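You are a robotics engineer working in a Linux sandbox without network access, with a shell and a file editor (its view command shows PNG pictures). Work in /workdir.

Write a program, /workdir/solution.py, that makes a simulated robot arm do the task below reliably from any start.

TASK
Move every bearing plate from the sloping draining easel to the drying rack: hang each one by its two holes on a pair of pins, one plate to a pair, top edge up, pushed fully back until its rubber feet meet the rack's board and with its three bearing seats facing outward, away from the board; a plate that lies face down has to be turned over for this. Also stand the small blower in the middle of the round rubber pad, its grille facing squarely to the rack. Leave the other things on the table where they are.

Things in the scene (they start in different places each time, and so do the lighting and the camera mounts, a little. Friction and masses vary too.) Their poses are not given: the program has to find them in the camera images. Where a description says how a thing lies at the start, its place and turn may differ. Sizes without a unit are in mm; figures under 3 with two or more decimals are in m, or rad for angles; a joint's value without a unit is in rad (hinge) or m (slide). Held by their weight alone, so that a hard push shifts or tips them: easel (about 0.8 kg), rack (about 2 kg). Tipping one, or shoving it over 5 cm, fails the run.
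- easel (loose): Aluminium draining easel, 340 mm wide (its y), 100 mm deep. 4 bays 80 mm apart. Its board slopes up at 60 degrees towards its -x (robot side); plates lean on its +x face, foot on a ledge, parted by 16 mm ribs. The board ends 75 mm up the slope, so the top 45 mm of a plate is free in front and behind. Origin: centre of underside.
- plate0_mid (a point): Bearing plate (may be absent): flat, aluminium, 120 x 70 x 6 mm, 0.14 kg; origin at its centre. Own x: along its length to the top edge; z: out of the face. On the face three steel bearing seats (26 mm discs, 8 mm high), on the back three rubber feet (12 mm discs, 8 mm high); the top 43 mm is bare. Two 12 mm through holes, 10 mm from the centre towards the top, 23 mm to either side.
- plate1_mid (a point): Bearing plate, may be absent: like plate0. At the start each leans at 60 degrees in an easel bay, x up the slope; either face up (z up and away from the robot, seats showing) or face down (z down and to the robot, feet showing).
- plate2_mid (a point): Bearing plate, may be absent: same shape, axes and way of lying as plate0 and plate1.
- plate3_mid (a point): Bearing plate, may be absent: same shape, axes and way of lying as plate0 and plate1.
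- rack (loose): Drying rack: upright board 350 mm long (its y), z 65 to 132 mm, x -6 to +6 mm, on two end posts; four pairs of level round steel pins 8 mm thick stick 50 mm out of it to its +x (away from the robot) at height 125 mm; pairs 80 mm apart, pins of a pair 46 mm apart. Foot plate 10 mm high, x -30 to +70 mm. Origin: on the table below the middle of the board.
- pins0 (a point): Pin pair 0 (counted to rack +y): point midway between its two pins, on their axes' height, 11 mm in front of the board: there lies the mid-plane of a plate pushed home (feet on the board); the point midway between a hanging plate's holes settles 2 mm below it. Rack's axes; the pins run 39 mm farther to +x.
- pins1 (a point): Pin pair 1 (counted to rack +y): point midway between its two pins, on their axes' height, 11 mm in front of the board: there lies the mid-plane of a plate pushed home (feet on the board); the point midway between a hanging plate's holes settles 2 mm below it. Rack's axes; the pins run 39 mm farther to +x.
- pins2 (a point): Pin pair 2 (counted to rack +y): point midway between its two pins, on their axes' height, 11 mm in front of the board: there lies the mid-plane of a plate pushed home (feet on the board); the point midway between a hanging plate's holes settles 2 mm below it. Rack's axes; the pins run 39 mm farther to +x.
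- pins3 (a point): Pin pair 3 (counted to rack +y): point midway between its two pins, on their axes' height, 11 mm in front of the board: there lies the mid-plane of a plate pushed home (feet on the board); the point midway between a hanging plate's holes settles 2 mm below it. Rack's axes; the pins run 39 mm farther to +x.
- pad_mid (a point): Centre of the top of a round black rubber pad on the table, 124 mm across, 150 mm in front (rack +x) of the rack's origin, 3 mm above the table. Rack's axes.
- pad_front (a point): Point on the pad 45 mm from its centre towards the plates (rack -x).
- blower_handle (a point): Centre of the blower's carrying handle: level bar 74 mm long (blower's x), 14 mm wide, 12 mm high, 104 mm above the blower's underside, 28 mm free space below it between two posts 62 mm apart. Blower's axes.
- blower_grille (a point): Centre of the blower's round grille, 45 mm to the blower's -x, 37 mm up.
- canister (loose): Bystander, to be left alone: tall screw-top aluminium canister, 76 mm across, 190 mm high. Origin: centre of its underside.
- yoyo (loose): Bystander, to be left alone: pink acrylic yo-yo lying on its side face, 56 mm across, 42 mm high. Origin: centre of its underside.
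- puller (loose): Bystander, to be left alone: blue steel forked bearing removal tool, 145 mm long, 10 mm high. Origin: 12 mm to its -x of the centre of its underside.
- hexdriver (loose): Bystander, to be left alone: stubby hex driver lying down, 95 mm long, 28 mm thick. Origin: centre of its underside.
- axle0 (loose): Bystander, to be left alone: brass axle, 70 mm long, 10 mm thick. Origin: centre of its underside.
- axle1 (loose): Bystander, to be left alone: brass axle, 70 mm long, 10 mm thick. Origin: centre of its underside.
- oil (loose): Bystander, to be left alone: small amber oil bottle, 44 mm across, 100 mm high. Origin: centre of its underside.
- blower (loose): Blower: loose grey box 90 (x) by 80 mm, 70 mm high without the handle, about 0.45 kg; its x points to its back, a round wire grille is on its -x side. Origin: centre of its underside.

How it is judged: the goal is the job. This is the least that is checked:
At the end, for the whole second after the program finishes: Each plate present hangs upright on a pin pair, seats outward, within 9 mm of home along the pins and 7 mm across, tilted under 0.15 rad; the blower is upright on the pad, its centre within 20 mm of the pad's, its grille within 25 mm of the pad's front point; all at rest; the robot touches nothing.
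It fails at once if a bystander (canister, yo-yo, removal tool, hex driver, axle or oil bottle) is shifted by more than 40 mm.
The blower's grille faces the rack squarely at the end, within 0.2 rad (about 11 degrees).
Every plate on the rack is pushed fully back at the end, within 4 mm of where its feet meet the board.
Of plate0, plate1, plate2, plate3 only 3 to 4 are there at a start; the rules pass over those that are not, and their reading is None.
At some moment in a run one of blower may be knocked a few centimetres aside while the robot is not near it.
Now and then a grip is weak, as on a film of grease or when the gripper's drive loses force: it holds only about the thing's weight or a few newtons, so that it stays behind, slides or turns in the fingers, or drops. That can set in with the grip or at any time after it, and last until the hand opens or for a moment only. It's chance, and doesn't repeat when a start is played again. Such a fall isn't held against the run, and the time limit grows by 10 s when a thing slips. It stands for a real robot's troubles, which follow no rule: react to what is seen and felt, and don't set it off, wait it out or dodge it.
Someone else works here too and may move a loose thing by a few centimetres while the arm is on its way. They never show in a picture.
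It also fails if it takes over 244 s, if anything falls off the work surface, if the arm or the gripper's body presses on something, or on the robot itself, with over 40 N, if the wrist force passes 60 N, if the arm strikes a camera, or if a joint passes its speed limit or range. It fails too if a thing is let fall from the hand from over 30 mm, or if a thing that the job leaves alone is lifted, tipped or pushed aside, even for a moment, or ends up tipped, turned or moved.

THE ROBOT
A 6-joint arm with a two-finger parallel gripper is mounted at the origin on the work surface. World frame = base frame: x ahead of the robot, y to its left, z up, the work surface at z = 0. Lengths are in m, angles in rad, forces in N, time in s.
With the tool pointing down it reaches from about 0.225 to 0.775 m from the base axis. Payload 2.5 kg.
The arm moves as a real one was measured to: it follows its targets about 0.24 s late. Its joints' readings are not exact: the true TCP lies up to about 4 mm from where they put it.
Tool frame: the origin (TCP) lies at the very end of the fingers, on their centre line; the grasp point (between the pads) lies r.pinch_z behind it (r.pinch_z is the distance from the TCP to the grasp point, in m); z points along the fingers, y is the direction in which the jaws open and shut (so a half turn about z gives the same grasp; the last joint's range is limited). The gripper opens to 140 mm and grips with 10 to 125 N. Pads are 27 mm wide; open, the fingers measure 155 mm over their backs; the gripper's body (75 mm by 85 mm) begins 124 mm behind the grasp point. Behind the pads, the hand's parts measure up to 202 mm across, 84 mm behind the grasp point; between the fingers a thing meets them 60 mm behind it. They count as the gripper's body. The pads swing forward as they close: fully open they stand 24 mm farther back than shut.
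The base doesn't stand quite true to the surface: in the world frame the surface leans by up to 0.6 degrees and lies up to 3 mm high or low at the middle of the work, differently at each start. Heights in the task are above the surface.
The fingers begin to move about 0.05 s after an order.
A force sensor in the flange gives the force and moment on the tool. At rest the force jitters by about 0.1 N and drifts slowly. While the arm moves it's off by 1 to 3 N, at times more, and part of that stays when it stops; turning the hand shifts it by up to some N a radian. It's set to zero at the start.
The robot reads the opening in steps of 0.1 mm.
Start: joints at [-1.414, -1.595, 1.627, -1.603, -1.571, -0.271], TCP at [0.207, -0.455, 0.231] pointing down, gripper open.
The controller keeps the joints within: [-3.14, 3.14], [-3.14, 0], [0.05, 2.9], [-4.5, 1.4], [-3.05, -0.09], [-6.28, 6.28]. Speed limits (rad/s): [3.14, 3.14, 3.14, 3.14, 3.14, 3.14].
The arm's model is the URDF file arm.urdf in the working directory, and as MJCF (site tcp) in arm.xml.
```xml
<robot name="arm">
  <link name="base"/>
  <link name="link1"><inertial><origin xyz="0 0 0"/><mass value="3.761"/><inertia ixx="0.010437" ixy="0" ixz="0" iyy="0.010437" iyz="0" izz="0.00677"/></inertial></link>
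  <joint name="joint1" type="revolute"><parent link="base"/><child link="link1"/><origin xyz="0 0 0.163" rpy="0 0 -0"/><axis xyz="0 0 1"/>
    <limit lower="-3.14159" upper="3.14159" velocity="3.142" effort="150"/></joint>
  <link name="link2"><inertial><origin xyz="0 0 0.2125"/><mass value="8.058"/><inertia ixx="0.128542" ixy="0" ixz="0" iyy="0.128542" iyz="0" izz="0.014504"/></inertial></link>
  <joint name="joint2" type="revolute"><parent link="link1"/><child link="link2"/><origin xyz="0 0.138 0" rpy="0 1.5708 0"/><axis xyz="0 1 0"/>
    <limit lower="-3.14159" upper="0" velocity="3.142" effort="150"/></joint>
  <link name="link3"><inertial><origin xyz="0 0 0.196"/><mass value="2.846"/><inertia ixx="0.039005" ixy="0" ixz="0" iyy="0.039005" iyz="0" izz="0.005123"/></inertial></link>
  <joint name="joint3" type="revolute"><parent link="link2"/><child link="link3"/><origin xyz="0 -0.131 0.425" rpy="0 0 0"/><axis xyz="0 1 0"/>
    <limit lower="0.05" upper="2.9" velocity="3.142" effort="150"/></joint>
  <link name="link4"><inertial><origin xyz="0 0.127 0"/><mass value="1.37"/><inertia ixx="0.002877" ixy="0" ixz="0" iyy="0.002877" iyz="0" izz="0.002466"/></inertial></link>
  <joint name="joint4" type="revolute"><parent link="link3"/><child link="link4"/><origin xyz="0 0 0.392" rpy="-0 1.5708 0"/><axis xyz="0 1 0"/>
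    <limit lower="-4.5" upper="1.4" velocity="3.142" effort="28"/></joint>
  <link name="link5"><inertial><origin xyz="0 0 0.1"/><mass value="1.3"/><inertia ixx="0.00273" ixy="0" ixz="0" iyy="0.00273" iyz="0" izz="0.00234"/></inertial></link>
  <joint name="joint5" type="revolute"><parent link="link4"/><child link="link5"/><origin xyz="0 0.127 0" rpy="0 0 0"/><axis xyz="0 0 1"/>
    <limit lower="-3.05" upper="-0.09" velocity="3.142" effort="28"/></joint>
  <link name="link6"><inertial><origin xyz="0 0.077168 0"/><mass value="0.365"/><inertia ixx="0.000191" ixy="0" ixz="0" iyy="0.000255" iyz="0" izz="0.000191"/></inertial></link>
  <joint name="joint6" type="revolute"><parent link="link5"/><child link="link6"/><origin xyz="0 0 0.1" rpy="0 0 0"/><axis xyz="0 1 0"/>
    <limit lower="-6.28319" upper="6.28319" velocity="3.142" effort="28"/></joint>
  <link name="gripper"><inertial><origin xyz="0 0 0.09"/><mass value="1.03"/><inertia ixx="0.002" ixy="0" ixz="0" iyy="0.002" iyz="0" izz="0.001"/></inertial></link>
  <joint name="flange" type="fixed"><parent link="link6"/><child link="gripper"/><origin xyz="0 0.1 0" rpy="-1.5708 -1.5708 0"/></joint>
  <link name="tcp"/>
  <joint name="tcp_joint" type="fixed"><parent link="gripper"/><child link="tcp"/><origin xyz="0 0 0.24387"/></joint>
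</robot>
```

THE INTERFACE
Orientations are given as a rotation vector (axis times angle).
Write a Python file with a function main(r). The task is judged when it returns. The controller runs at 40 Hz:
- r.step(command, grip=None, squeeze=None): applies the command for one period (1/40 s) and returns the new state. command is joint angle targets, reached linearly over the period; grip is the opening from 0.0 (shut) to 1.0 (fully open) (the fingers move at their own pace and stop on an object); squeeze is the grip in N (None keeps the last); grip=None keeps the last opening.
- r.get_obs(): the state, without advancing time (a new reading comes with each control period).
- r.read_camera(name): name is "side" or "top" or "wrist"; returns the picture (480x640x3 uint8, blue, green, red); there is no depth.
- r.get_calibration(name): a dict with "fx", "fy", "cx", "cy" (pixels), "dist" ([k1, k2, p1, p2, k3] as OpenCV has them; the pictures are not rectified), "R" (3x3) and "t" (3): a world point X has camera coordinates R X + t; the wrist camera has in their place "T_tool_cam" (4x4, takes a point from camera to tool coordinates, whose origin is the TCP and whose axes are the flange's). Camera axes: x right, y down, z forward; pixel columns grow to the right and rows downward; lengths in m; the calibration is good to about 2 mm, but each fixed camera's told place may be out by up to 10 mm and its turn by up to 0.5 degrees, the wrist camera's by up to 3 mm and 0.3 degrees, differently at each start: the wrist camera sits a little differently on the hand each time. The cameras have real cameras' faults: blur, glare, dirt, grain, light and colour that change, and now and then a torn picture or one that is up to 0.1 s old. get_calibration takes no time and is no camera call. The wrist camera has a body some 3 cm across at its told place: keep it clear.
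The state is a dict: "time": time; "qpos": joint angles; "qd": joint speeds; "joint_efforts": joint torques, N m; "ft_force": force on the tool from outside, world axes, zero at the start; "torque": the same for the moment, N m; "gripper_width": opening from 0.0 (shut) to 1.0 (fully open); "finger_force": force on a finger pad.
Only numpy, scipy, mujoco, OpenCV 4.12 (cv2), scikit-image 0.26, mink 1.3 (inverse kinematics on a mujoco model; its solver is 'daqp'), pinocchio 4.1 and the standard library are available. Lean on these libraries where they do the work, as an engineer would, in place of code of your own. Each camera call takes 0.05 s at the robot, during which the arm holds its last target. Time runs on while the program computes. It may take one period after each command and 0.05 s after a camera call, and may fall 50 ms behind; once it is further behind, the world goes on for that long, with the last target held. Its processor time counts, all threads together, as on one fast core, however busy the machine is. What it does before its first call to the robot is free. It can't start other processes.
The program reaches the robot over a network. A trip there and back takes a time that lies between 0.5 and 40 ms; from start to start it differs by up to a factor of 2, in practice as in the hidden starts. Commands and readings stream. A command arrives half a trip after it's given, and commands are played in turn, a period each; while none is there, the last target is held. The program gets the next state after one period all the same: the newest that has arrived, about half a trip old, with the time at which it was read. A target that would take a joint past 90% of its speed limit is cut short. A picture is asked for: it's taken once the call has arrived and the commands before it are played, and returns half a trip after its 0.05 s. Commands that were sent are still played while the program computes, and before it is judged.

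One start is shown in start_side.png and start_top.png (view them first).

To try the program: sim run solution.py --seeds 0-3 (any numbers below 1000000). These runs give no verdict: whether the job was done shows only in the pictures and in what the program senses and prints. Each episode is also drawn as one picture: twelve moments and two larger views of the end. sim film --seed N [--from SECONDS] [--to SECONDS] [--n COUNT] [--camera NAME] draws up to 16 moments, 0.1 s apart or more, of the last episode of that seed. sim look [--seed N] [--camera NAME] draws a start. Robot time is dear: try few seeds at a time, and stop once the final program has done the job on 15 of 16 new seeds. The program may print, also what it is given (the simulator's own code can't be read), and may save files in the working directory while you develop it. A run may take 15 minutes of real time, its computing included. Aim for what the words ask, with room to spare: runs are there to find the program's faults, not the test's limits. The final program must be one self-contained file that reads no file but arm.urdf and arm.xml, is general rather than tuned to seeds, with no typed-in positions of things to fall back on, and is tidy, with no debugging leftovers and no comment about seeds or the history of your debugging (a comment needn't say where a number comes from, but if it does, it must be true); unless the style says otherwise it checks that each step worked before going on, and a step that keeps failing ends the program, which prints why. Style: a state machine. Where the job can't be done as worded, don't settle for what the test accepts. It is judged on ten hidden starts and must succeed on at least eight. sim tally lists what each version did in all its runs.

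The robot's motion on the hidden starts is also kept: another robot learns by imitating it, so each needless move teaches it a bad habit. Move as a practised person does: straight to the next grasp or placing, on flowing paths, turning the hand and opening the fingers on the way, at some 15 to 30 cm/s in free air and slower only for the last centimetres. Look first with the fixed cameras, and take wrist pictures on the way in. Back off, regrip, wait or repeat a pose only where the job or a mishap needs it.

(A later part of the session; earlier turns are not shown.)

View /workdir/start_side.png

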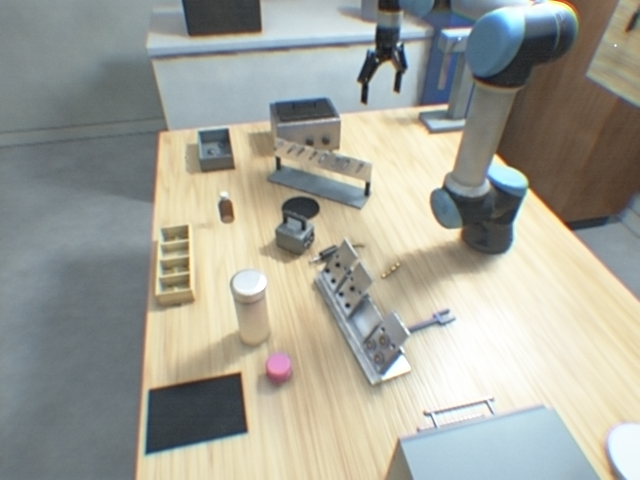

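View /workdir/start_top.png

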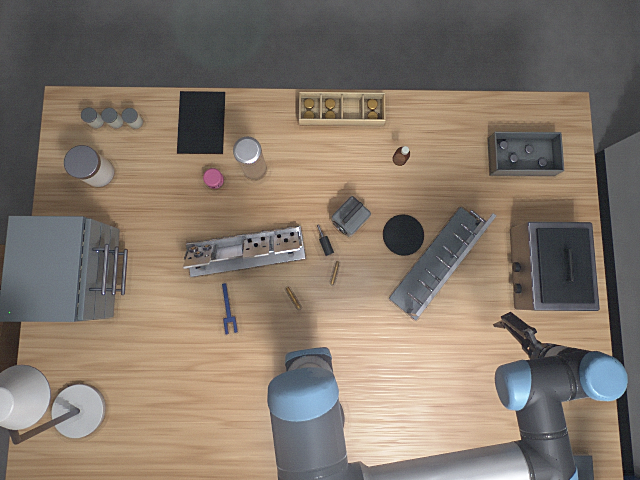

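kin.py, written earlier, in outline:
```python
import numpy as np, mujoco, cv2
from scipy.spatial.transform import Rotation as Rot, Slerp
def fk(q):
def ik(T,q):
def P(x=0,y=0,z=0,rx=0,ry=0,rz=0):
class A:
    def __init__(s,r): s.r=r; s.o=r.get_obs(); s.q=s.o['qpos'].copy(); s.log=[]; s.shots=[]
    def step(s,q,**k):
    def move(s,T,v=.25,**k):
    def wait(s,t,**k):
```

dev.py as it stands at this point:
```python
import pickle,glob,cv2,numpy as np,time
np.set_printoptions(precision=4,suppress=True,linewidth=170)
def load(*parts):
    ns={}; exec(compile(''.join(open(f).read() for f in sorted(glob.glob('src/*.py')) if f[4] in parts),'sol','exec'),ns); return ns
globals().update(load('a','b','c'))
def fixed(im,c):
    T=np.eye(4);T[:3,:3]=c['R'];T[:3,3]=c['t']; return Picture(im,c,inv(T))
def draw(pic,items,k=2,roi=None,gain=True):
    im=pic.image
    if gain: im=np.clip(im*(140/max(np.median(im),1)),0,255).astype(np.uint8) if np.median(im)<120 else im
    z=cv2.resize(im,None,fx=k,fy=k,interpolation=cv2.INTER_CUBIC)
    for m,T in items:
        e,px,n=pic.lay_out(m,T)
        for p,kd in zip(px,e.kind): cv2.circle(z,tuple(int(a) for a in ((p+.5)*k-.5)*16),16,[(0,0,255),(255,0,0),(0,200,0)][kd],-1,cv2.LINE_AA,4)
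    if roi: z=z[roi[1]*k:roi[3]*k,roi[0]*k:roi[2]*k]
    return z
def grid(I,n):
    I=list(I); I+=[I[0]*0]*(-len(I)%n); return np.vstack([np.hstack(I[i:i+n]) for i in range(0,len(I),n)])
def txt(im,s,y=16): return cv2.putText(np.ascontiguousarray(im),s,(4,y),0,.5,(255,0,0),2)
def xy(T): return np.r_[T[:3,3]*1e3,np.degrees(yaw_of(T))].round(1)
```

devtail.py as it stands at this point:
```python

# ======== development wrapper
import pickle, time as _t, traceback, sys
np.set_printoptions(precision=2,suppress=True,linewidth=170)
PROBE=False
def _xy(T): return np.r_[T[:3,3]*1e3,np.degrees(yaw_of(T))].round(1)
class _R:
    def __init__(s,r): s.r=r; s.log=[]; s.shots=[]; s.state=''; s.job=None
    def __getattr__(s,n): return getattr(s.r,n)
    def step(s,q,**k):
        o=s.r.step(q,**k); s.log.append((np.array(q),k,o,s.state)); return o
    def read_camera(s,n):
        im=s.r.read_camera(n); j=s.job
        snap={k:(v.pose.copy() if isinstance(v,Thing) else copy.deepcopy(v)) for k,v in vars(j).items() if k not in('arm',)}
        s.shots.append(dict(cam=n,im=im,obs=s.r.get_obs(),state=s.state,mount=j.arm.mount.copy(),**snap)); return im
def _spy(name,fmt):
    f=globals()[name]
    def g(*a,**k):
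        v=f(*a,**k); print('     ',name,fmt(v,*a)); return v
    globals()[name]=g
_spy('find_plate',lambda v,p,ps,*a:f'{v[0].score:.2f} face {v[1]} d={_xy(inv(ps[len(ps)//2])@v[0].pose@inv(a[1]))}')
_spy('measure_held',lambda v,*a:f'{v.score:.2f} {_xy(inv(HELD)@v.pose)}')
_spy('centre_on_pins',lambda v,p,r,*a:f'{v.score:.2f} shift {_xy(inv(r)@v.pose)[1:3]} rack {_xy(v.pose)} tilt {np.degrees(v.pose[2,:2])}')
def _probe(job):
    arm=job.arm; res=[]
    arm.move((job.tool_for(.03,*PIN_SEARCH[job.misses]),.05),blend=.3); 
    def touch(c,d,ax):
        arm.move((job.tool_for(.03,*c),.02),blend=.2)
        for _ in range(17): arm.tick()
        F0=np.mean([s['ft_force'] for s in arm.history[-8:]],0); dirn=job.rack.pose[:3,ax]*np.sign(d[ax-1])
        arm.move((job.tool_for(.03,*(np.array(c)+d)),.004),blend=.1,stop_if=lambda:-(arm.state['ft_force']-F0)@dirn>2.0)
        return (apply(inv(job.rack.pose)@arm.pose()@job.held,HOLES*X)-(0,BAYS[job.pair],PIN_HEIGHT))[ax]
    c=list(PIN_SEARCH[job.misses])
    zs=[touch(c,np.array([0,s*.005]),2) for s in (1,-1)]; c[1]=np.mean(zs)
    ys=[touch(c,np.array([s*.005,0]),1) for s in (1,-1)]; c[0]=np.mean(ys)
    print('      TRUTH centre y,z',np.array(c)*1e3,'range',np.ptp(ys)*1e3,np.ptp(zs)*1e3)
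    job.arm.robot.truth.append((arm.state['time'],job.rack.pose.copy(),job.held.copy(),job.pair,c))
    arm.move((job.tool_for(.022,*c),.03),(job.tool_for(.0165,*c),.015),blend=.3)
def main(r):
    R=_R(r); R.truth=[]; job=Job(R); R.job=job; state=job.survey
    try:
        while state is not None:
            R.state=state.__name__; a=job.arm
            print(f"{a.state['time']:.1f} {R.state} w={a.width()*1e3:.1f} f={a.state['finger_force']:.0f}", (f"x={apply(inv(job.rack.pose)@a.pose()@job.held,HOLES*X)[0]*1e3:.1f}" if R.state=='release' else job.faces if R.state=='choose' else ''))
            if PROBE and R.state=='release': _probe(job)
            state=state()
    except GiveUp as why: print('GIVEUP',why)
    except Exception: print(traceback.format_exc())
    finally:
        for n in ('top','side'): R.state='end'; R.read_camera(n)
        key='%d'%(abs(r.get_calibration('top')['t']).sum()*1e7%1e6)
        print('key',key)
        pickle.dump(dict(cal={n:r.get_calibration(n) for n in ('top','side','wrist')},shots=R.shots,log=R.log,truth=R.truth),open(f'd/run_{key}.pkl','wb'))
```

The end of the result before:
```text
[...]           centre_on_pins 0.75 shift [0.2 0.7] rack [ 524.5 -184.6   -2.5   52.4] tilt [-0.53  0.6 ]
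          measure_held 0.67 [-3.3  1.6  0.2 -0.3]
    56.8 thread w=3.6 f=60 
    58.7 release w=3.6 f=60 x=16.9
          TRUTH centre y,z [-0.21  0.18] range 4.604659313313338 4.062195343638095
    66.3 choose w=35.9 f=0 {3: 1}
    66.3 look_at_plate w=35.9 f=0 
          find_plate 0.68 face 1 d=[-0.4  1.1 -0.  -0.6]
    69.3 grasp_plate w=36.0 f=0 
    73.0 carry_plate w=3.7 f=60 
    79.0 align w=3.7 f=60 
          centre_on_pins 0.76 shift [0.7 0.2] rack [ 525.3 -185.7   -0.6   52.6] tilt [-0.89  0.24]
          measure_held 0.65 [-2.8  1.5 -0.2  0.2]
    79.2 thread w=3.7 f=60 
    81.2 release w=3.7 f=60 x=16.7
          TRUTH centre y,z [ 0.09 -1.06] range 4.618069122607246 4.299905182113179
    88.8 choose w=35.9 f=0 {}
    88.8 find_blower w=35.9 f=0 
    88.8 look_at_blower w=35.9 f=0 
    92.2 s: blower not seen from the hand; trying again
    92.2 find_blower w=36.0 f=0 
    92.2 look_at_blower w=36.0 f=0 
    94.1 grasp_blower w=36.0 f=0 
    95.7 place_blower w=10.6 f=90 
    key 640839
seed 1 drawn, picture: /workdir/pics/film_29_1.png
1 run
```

View /workdir/pics/film_29_1.png

```bash
cd /workdir; cat >> dev.py <<'E'
globals().update(load('a','b','c','d','e'))
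from kin import fk
def run(key): return pickle.load(open(f'd/run_{key}.pkl','rb'))
class _FA(Arm):
    def __init__(s): s.kinematics = mink.Configuration(mujoco.MjModel.from_xml_path('arm.xml'))
    def settle(s,*a,**k): pass
_fa=_FA()
def shot(D,s):
    class R:
        read_camera=lambda _,n:s['im']
        get_obs=lambda _:s['obs']
    _fa.robot=R(); _fa.state=s['obs']; _fa.calibration=D['cal']; _fa.mount=s['mount']
    return _fa.wrist_picture() if s['cam']=='wrist' else _fa.top_picture() if s['cam']=='top' else fixed(s['im'],D['cal']['side'])
def trace(D,t0,t1,every=2):
    for q,k,o,st in [l for l in D['log'] if t0<=l[2]['time']<=t1][::every]:
        print('%.2f'%o['time'],st,(fk(o['qpos'])[:3,3]*1e3).round(1),((fk(q)-fk(o['qpos']))[:3,3]*1e3).round(1),o['ft_force'].round(1),o['torque'].round(2),round(o['gripper_width']*140,1),round(o['finger_force'],1))
def speedplot(D,t0=0,t1=1e9):
    L=[l for l in D['log'] if t0<=l[2]['time']<=t1]; t=np.array([l[2]['time'] for l in L]); P=np.array([fk(l[2]['qpos'])[:3,3] for l in L])
    v=np.linalg.norm(P[2:]-P[:-2],axis=1)/np.maximum(t[2:]-t[:-2],.01); im=np.full((400,1800,3),255,np.uint8); X_=lambda t_:((t_-t[0])/(t[-1]-t[0])*1790).astype(int)
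    F=np.array([l[2]['ft_force'] for l in L])
    for y in (0,.1,.2,.3): cv2.line(im,(0,int(390-y*1000)),(1800,int(390-y*1000)),(220,220,220))
    cv2.polylines(im,[np.c_[X_(t[1:-1]),390-v*1000].astype(np.int32)],False,(0,0,0))
    for i,c in enumerate(((0,0,255),(0,180,0),(255,0,0))): cv2.polylines(im,[np.c_[X_(t),150-F[:,i]*5].astype(np.int32)],False,c)
    k=0
    for i in range(len(L)):
        if i==0 or L[i][3]!=L[i-1][3]: x=int(X_(t[i])); k+=1; cv2.line(im,(x,0),(x,400),(200,200,200)); cv2.putText(im,'%s %.1f'%(L[i][3][:7],t[i]),(x,12+12*(k%3)),0,.4,0)
    return im
E
python -c "
from dev import *
D=run(640839)
I=[txt(draw(shot(D,s),[],1)[:400,100:550],s['state']) for s in D['shots'] if s['cam']=='wrist'][1:]
cv2.imwrite('m0.png',grid(I,4))
cv2.imwrite('m1.png',np.vstack([speedplot(D,0,16),speedplot(D,22,38),speedplot(D,88)]))
trace(D,5,8,3)
"
```

View /workdir/m0.png

View /workdir/m1.png

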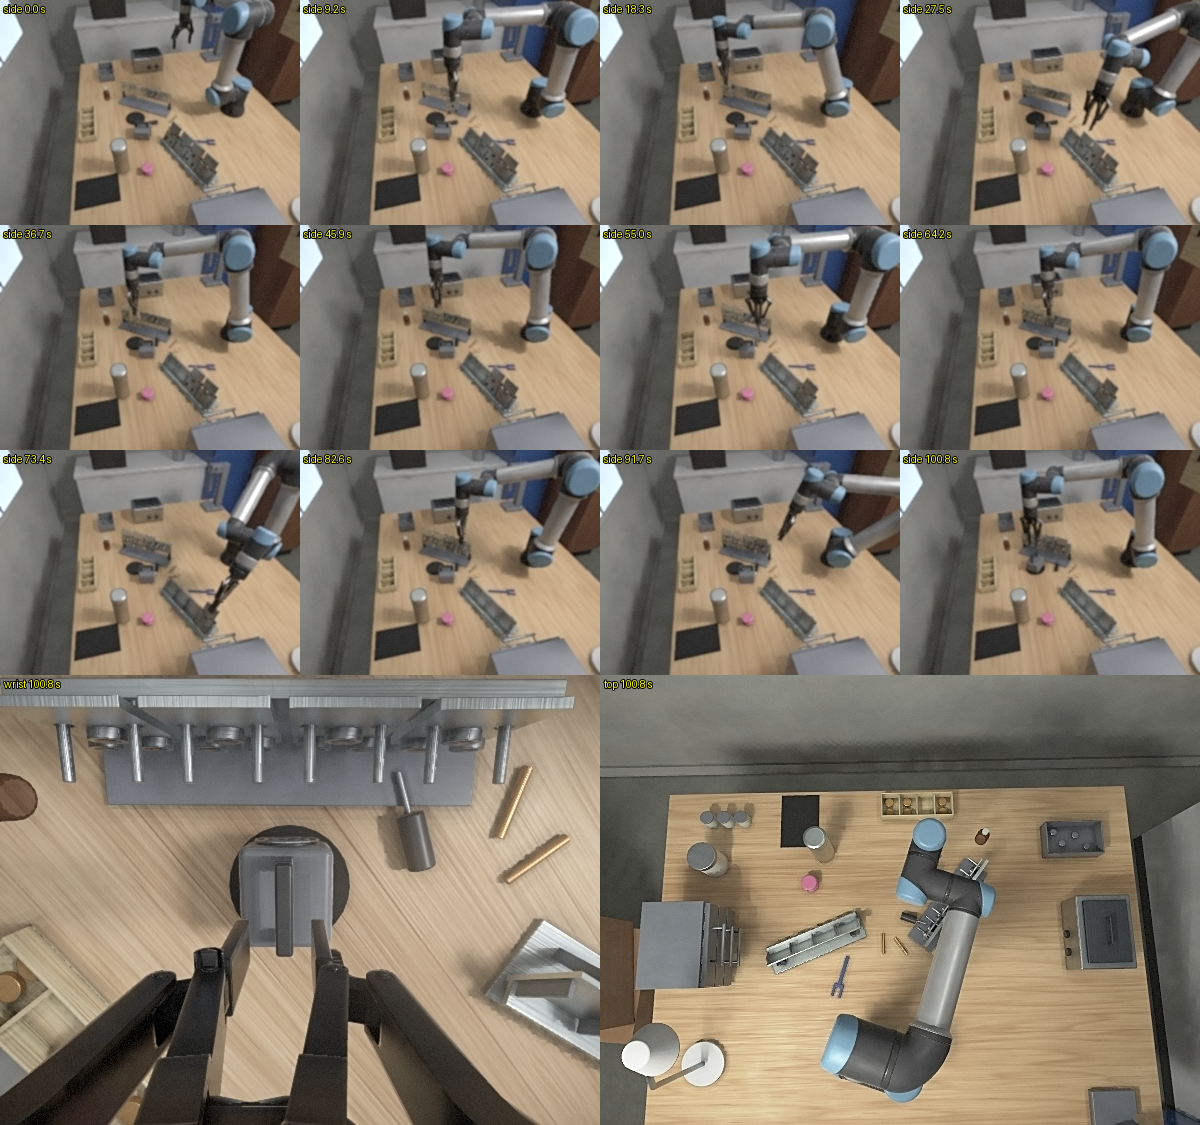

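```text
5.00 grasp_plate [429.9 189.4 181.8] [-2.2 -5.  -6.6] [-8.1  0.5 -0.5] [-0.17  0.5  -0.02] 36.0 0.0
5.08 grasp_plate [429.2 187.8 179.7] [-2.2 -5.  -6.6] [-8.3  1.8 -1.4] [-0.18  0.54 -0.03] 36.0 0.0
5.15 grasp_plate [428.6 186.3 177.7] [-2.2 -5.  -6.6] [-7.8  1.5 -0.9] [-0.2   0.57 -0.  ] 36.0 0.0
5.22 grasp_plate [427.9 184.8 175.6] [-2.2 -5.  -6.6] [-7.9  3.2 -1.3] [-0.21  0.59  0.  ] 36.0 0.0
5.30 grasp_plate [427.3 183.2 173.6] [-2.2 -5.  -6.6] [-8.6  2.1 -1.2] [-0.2   0.63  0.01] 36.0 0.0
5.38 grasp_plate [426.6 181.7 171.6] [-2.2 -5.  -6.6] [-8.8  2.9 -2.7] [-0.23  0.66  0.02] 36.0 0.0
5.45 grasp_plate [426.  180.1 169.5] [-2.2 -5.  -6.6] [-8.2  3.5 -2. ] [-0.23  0.67  0.03] 36.0 0.0
5.53 grasp_plate [425.3 178.6 167.5] [-2.2 -5.  -6.6] [-7.9  3.9 -1. ] [-0.25  0.7   0.03] 36.0 0.0
5.60 grasp_plate [424.6 177.  165.4] [-2.2 -4.9 -6.6] [-8.7  5.3 -2.2] [-0.26  0.73  0.05] 36.0 0.0
5.67 grasp_plate [424.  175.5 163.4] [-2.2 -4.9 -6.6] [-8.1  5.2 -1.8] [-0.27  0.75  0.05] 36.0 0.0
5.75 grasp_plate [423.3 173.9 161.4] [-2.1 -4.9 -6.6] [-8.2  6.8 -2. ] [-0.28  0.77  0.08] 36.0 0.0
5.83 grasp_plate [422.7 172.4 159.3] [-2.1 -4.9 -6.6] [-8.6  5.9 -1.7] [-0.3   0.8   0.08] 36.0 0.0
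5.90 grasp_plate [422.  170.9 157.3] [-2.1 -4.9 -6.6] [-8.7  6.7 -1.7] [-0.3   0.81  0.1 ] 36.0 0.0
5.97 grasp_plate [421.4 169.3 155.2] [-1.7 -4.6 -7.1] [-9.2  6.2 -1.6] [-0.32  0.84  0.11] 36.0 0.0
6.05 grasp_plate [420.8 167.8 153.2] [ 0.1 -3.3 -8.9] [-7.3  6.  -0.3] [-0.33  0.87  0.1 ] 36.0 0.0
6.12 grasp_plate [420.5 166.5 150.8] [  3.3  -0.9 -12.1] [-7.6  7.4 -1.1] [-0.35  0.91  0.1 ] 36.0 0.0
6.20 grasp_plate [420.9 165.7 147.7] [  6.6   1.6 -15.7] [-8.3  7.7 -0.4] [-0.36  0.94  0.13] 36.0 0.0
6.28 grasp_plate [422.5 165.7 143.5] [  8.9   3.4 -18.1] [-7.8  7.1 -0.3] [-0.38  0.96  0.13] 36.0 0.0
6.35 grasp_plate [424.9 166.4 138.4] [  9.8   4.1 -19.1] [-7.9  6.9 -1.3] [-0.38  0.93  0.12] 36.0 0.0
6.42 grasp_plate [427.9 167.5 132.8] [ 10.    4.3 -19.4] [-6.6  7.9 -0.5] [-0.36  0.91  0.12] 36.0 0.0
6.50 grasp_plate [431.1 168.8 126.9] [  9.7   4.2 -18.7] [-6.9  6.7 -1.2] [-0.36  0.91  0.12] 36.0 0.0
6.58 grasp_plate [434.2 170.1 121. ] [  8.2   3.6 -15.9] [-7.7  7.7 -0.5] [-0.36  0.91  0.11] 36.0 0.0
6.65 grasp_plate [437.1 171.3 115.5] [  5.6   2.5 -11. ] [-7.  7. -1.] [-0.36  0.9   0.14] 36.0 0.0
6.72 grasp_plate [439.3 172.2 111.1] [ 2.8  1.3 -5.5] [-7.2  6.7 -0.8] [-0.35  0.91  0.12] 36.0 0.0
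6.80 grasp_plate [440.6 172.9 108.3] [ 0.9  0.4 -1.7] [-7.2  7.6 -1.9] [-0.35  0.91  0.12] 36.0 0.0
6.88 grasp_plate [441.2 173.2 107.1] [ 0.2  0.1 -0.2] [-6.9  7.6 -1. ] [-0.36  0.91  0.13] 36.0 0.0
7.02 grasp_plate [441.5 173.3 106.8] [-0.  -0.   0.1] [-6.9  7.4 -0.7] [-0.35  0.9   0.12] 19.9 0.0
7.09 grasp_plate [441.4 173.3 106.8] [-0.   0.   0.1] [-6.6  7.8 -1.6] [-0.36  0.93  0.14] 3.6 60.3
7.17 carry_plate [441.3 173.2 106.7] [ 0.  -0.   0.3] [-7.2  7.2 -1.7] [-0.43  1.09  0.13] 3.6 60.1
7.24 carry_plate [441.3 173.2 106.7] [-0.2 -0.1  1.9] [-7.1  7.3 -2.1] [-0.43  1.11  0.13] 3.6 60.1
7.32 carry_plate [441.2 173.2 106.8] [-1.  -0.4  6.5] [-7.1  7.1 -2. ] [-0.45  1.12  0.13] 3.6 60.1
7.39 carry_plate [441.  173.1 107.8] [-2.2 -0.9 13.2] [-7.2  6.9 -2.5] [-0.45  1.14  0.13] 3.6 60.1
7.47 carry_plate [440.5 172.9 110.4] [-3.3 -1.4 19.8] [-6.8  7.  -2.3] [-0.46  1.15  0.14] 3.6 60.1
7.54 carry_plate [439.7 172.6 115.2] [-3.2 -1.3 25.3] [-7.7  7.2 -2.7] [-0.47  1.15  0.13] 3.6 60.1
7.62 carry_plate [438.7 172.1 121.7] [-1.1 -0.4 31.9] [-8.1  7.1 -3.7] [-0.48  1.2   0.14] 3.6 60.1
7.69 carry_plate [438.  171.7 129.9] [ 2.3  1.1 40.3] [-8.4  6.1 -3.3] [-0.5   1.28  0.13] 3.6 60.1
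7.77 carry_plate [438.5 171.6 140.1] [ 5.3  2.6 48.2] [-8.4  5.9 -2.4] [-0.5   1.27  0.13] 3.6 60.1
7.84 carry_plate [440.4 172.  152.9] [ 6.5  3.5 52.8] [-9.   8.2 -2.1] [-0.44  1.1   0.12] 3.6 60.1
7.92 carry_plate [443.4 172.8 167.9] [ 6.3  3.8 54.1] [-8.4  6.4 -1.2] [-0.35  0.86  0.12] 3.6 60.1
7.99 carry_plate [446.4 173.8 184.1] [ 6.3  2.8 52.3] [-7.3  7.9 -0. ] [-0.25  0.63  0.1 ] 3.6 60.1
```

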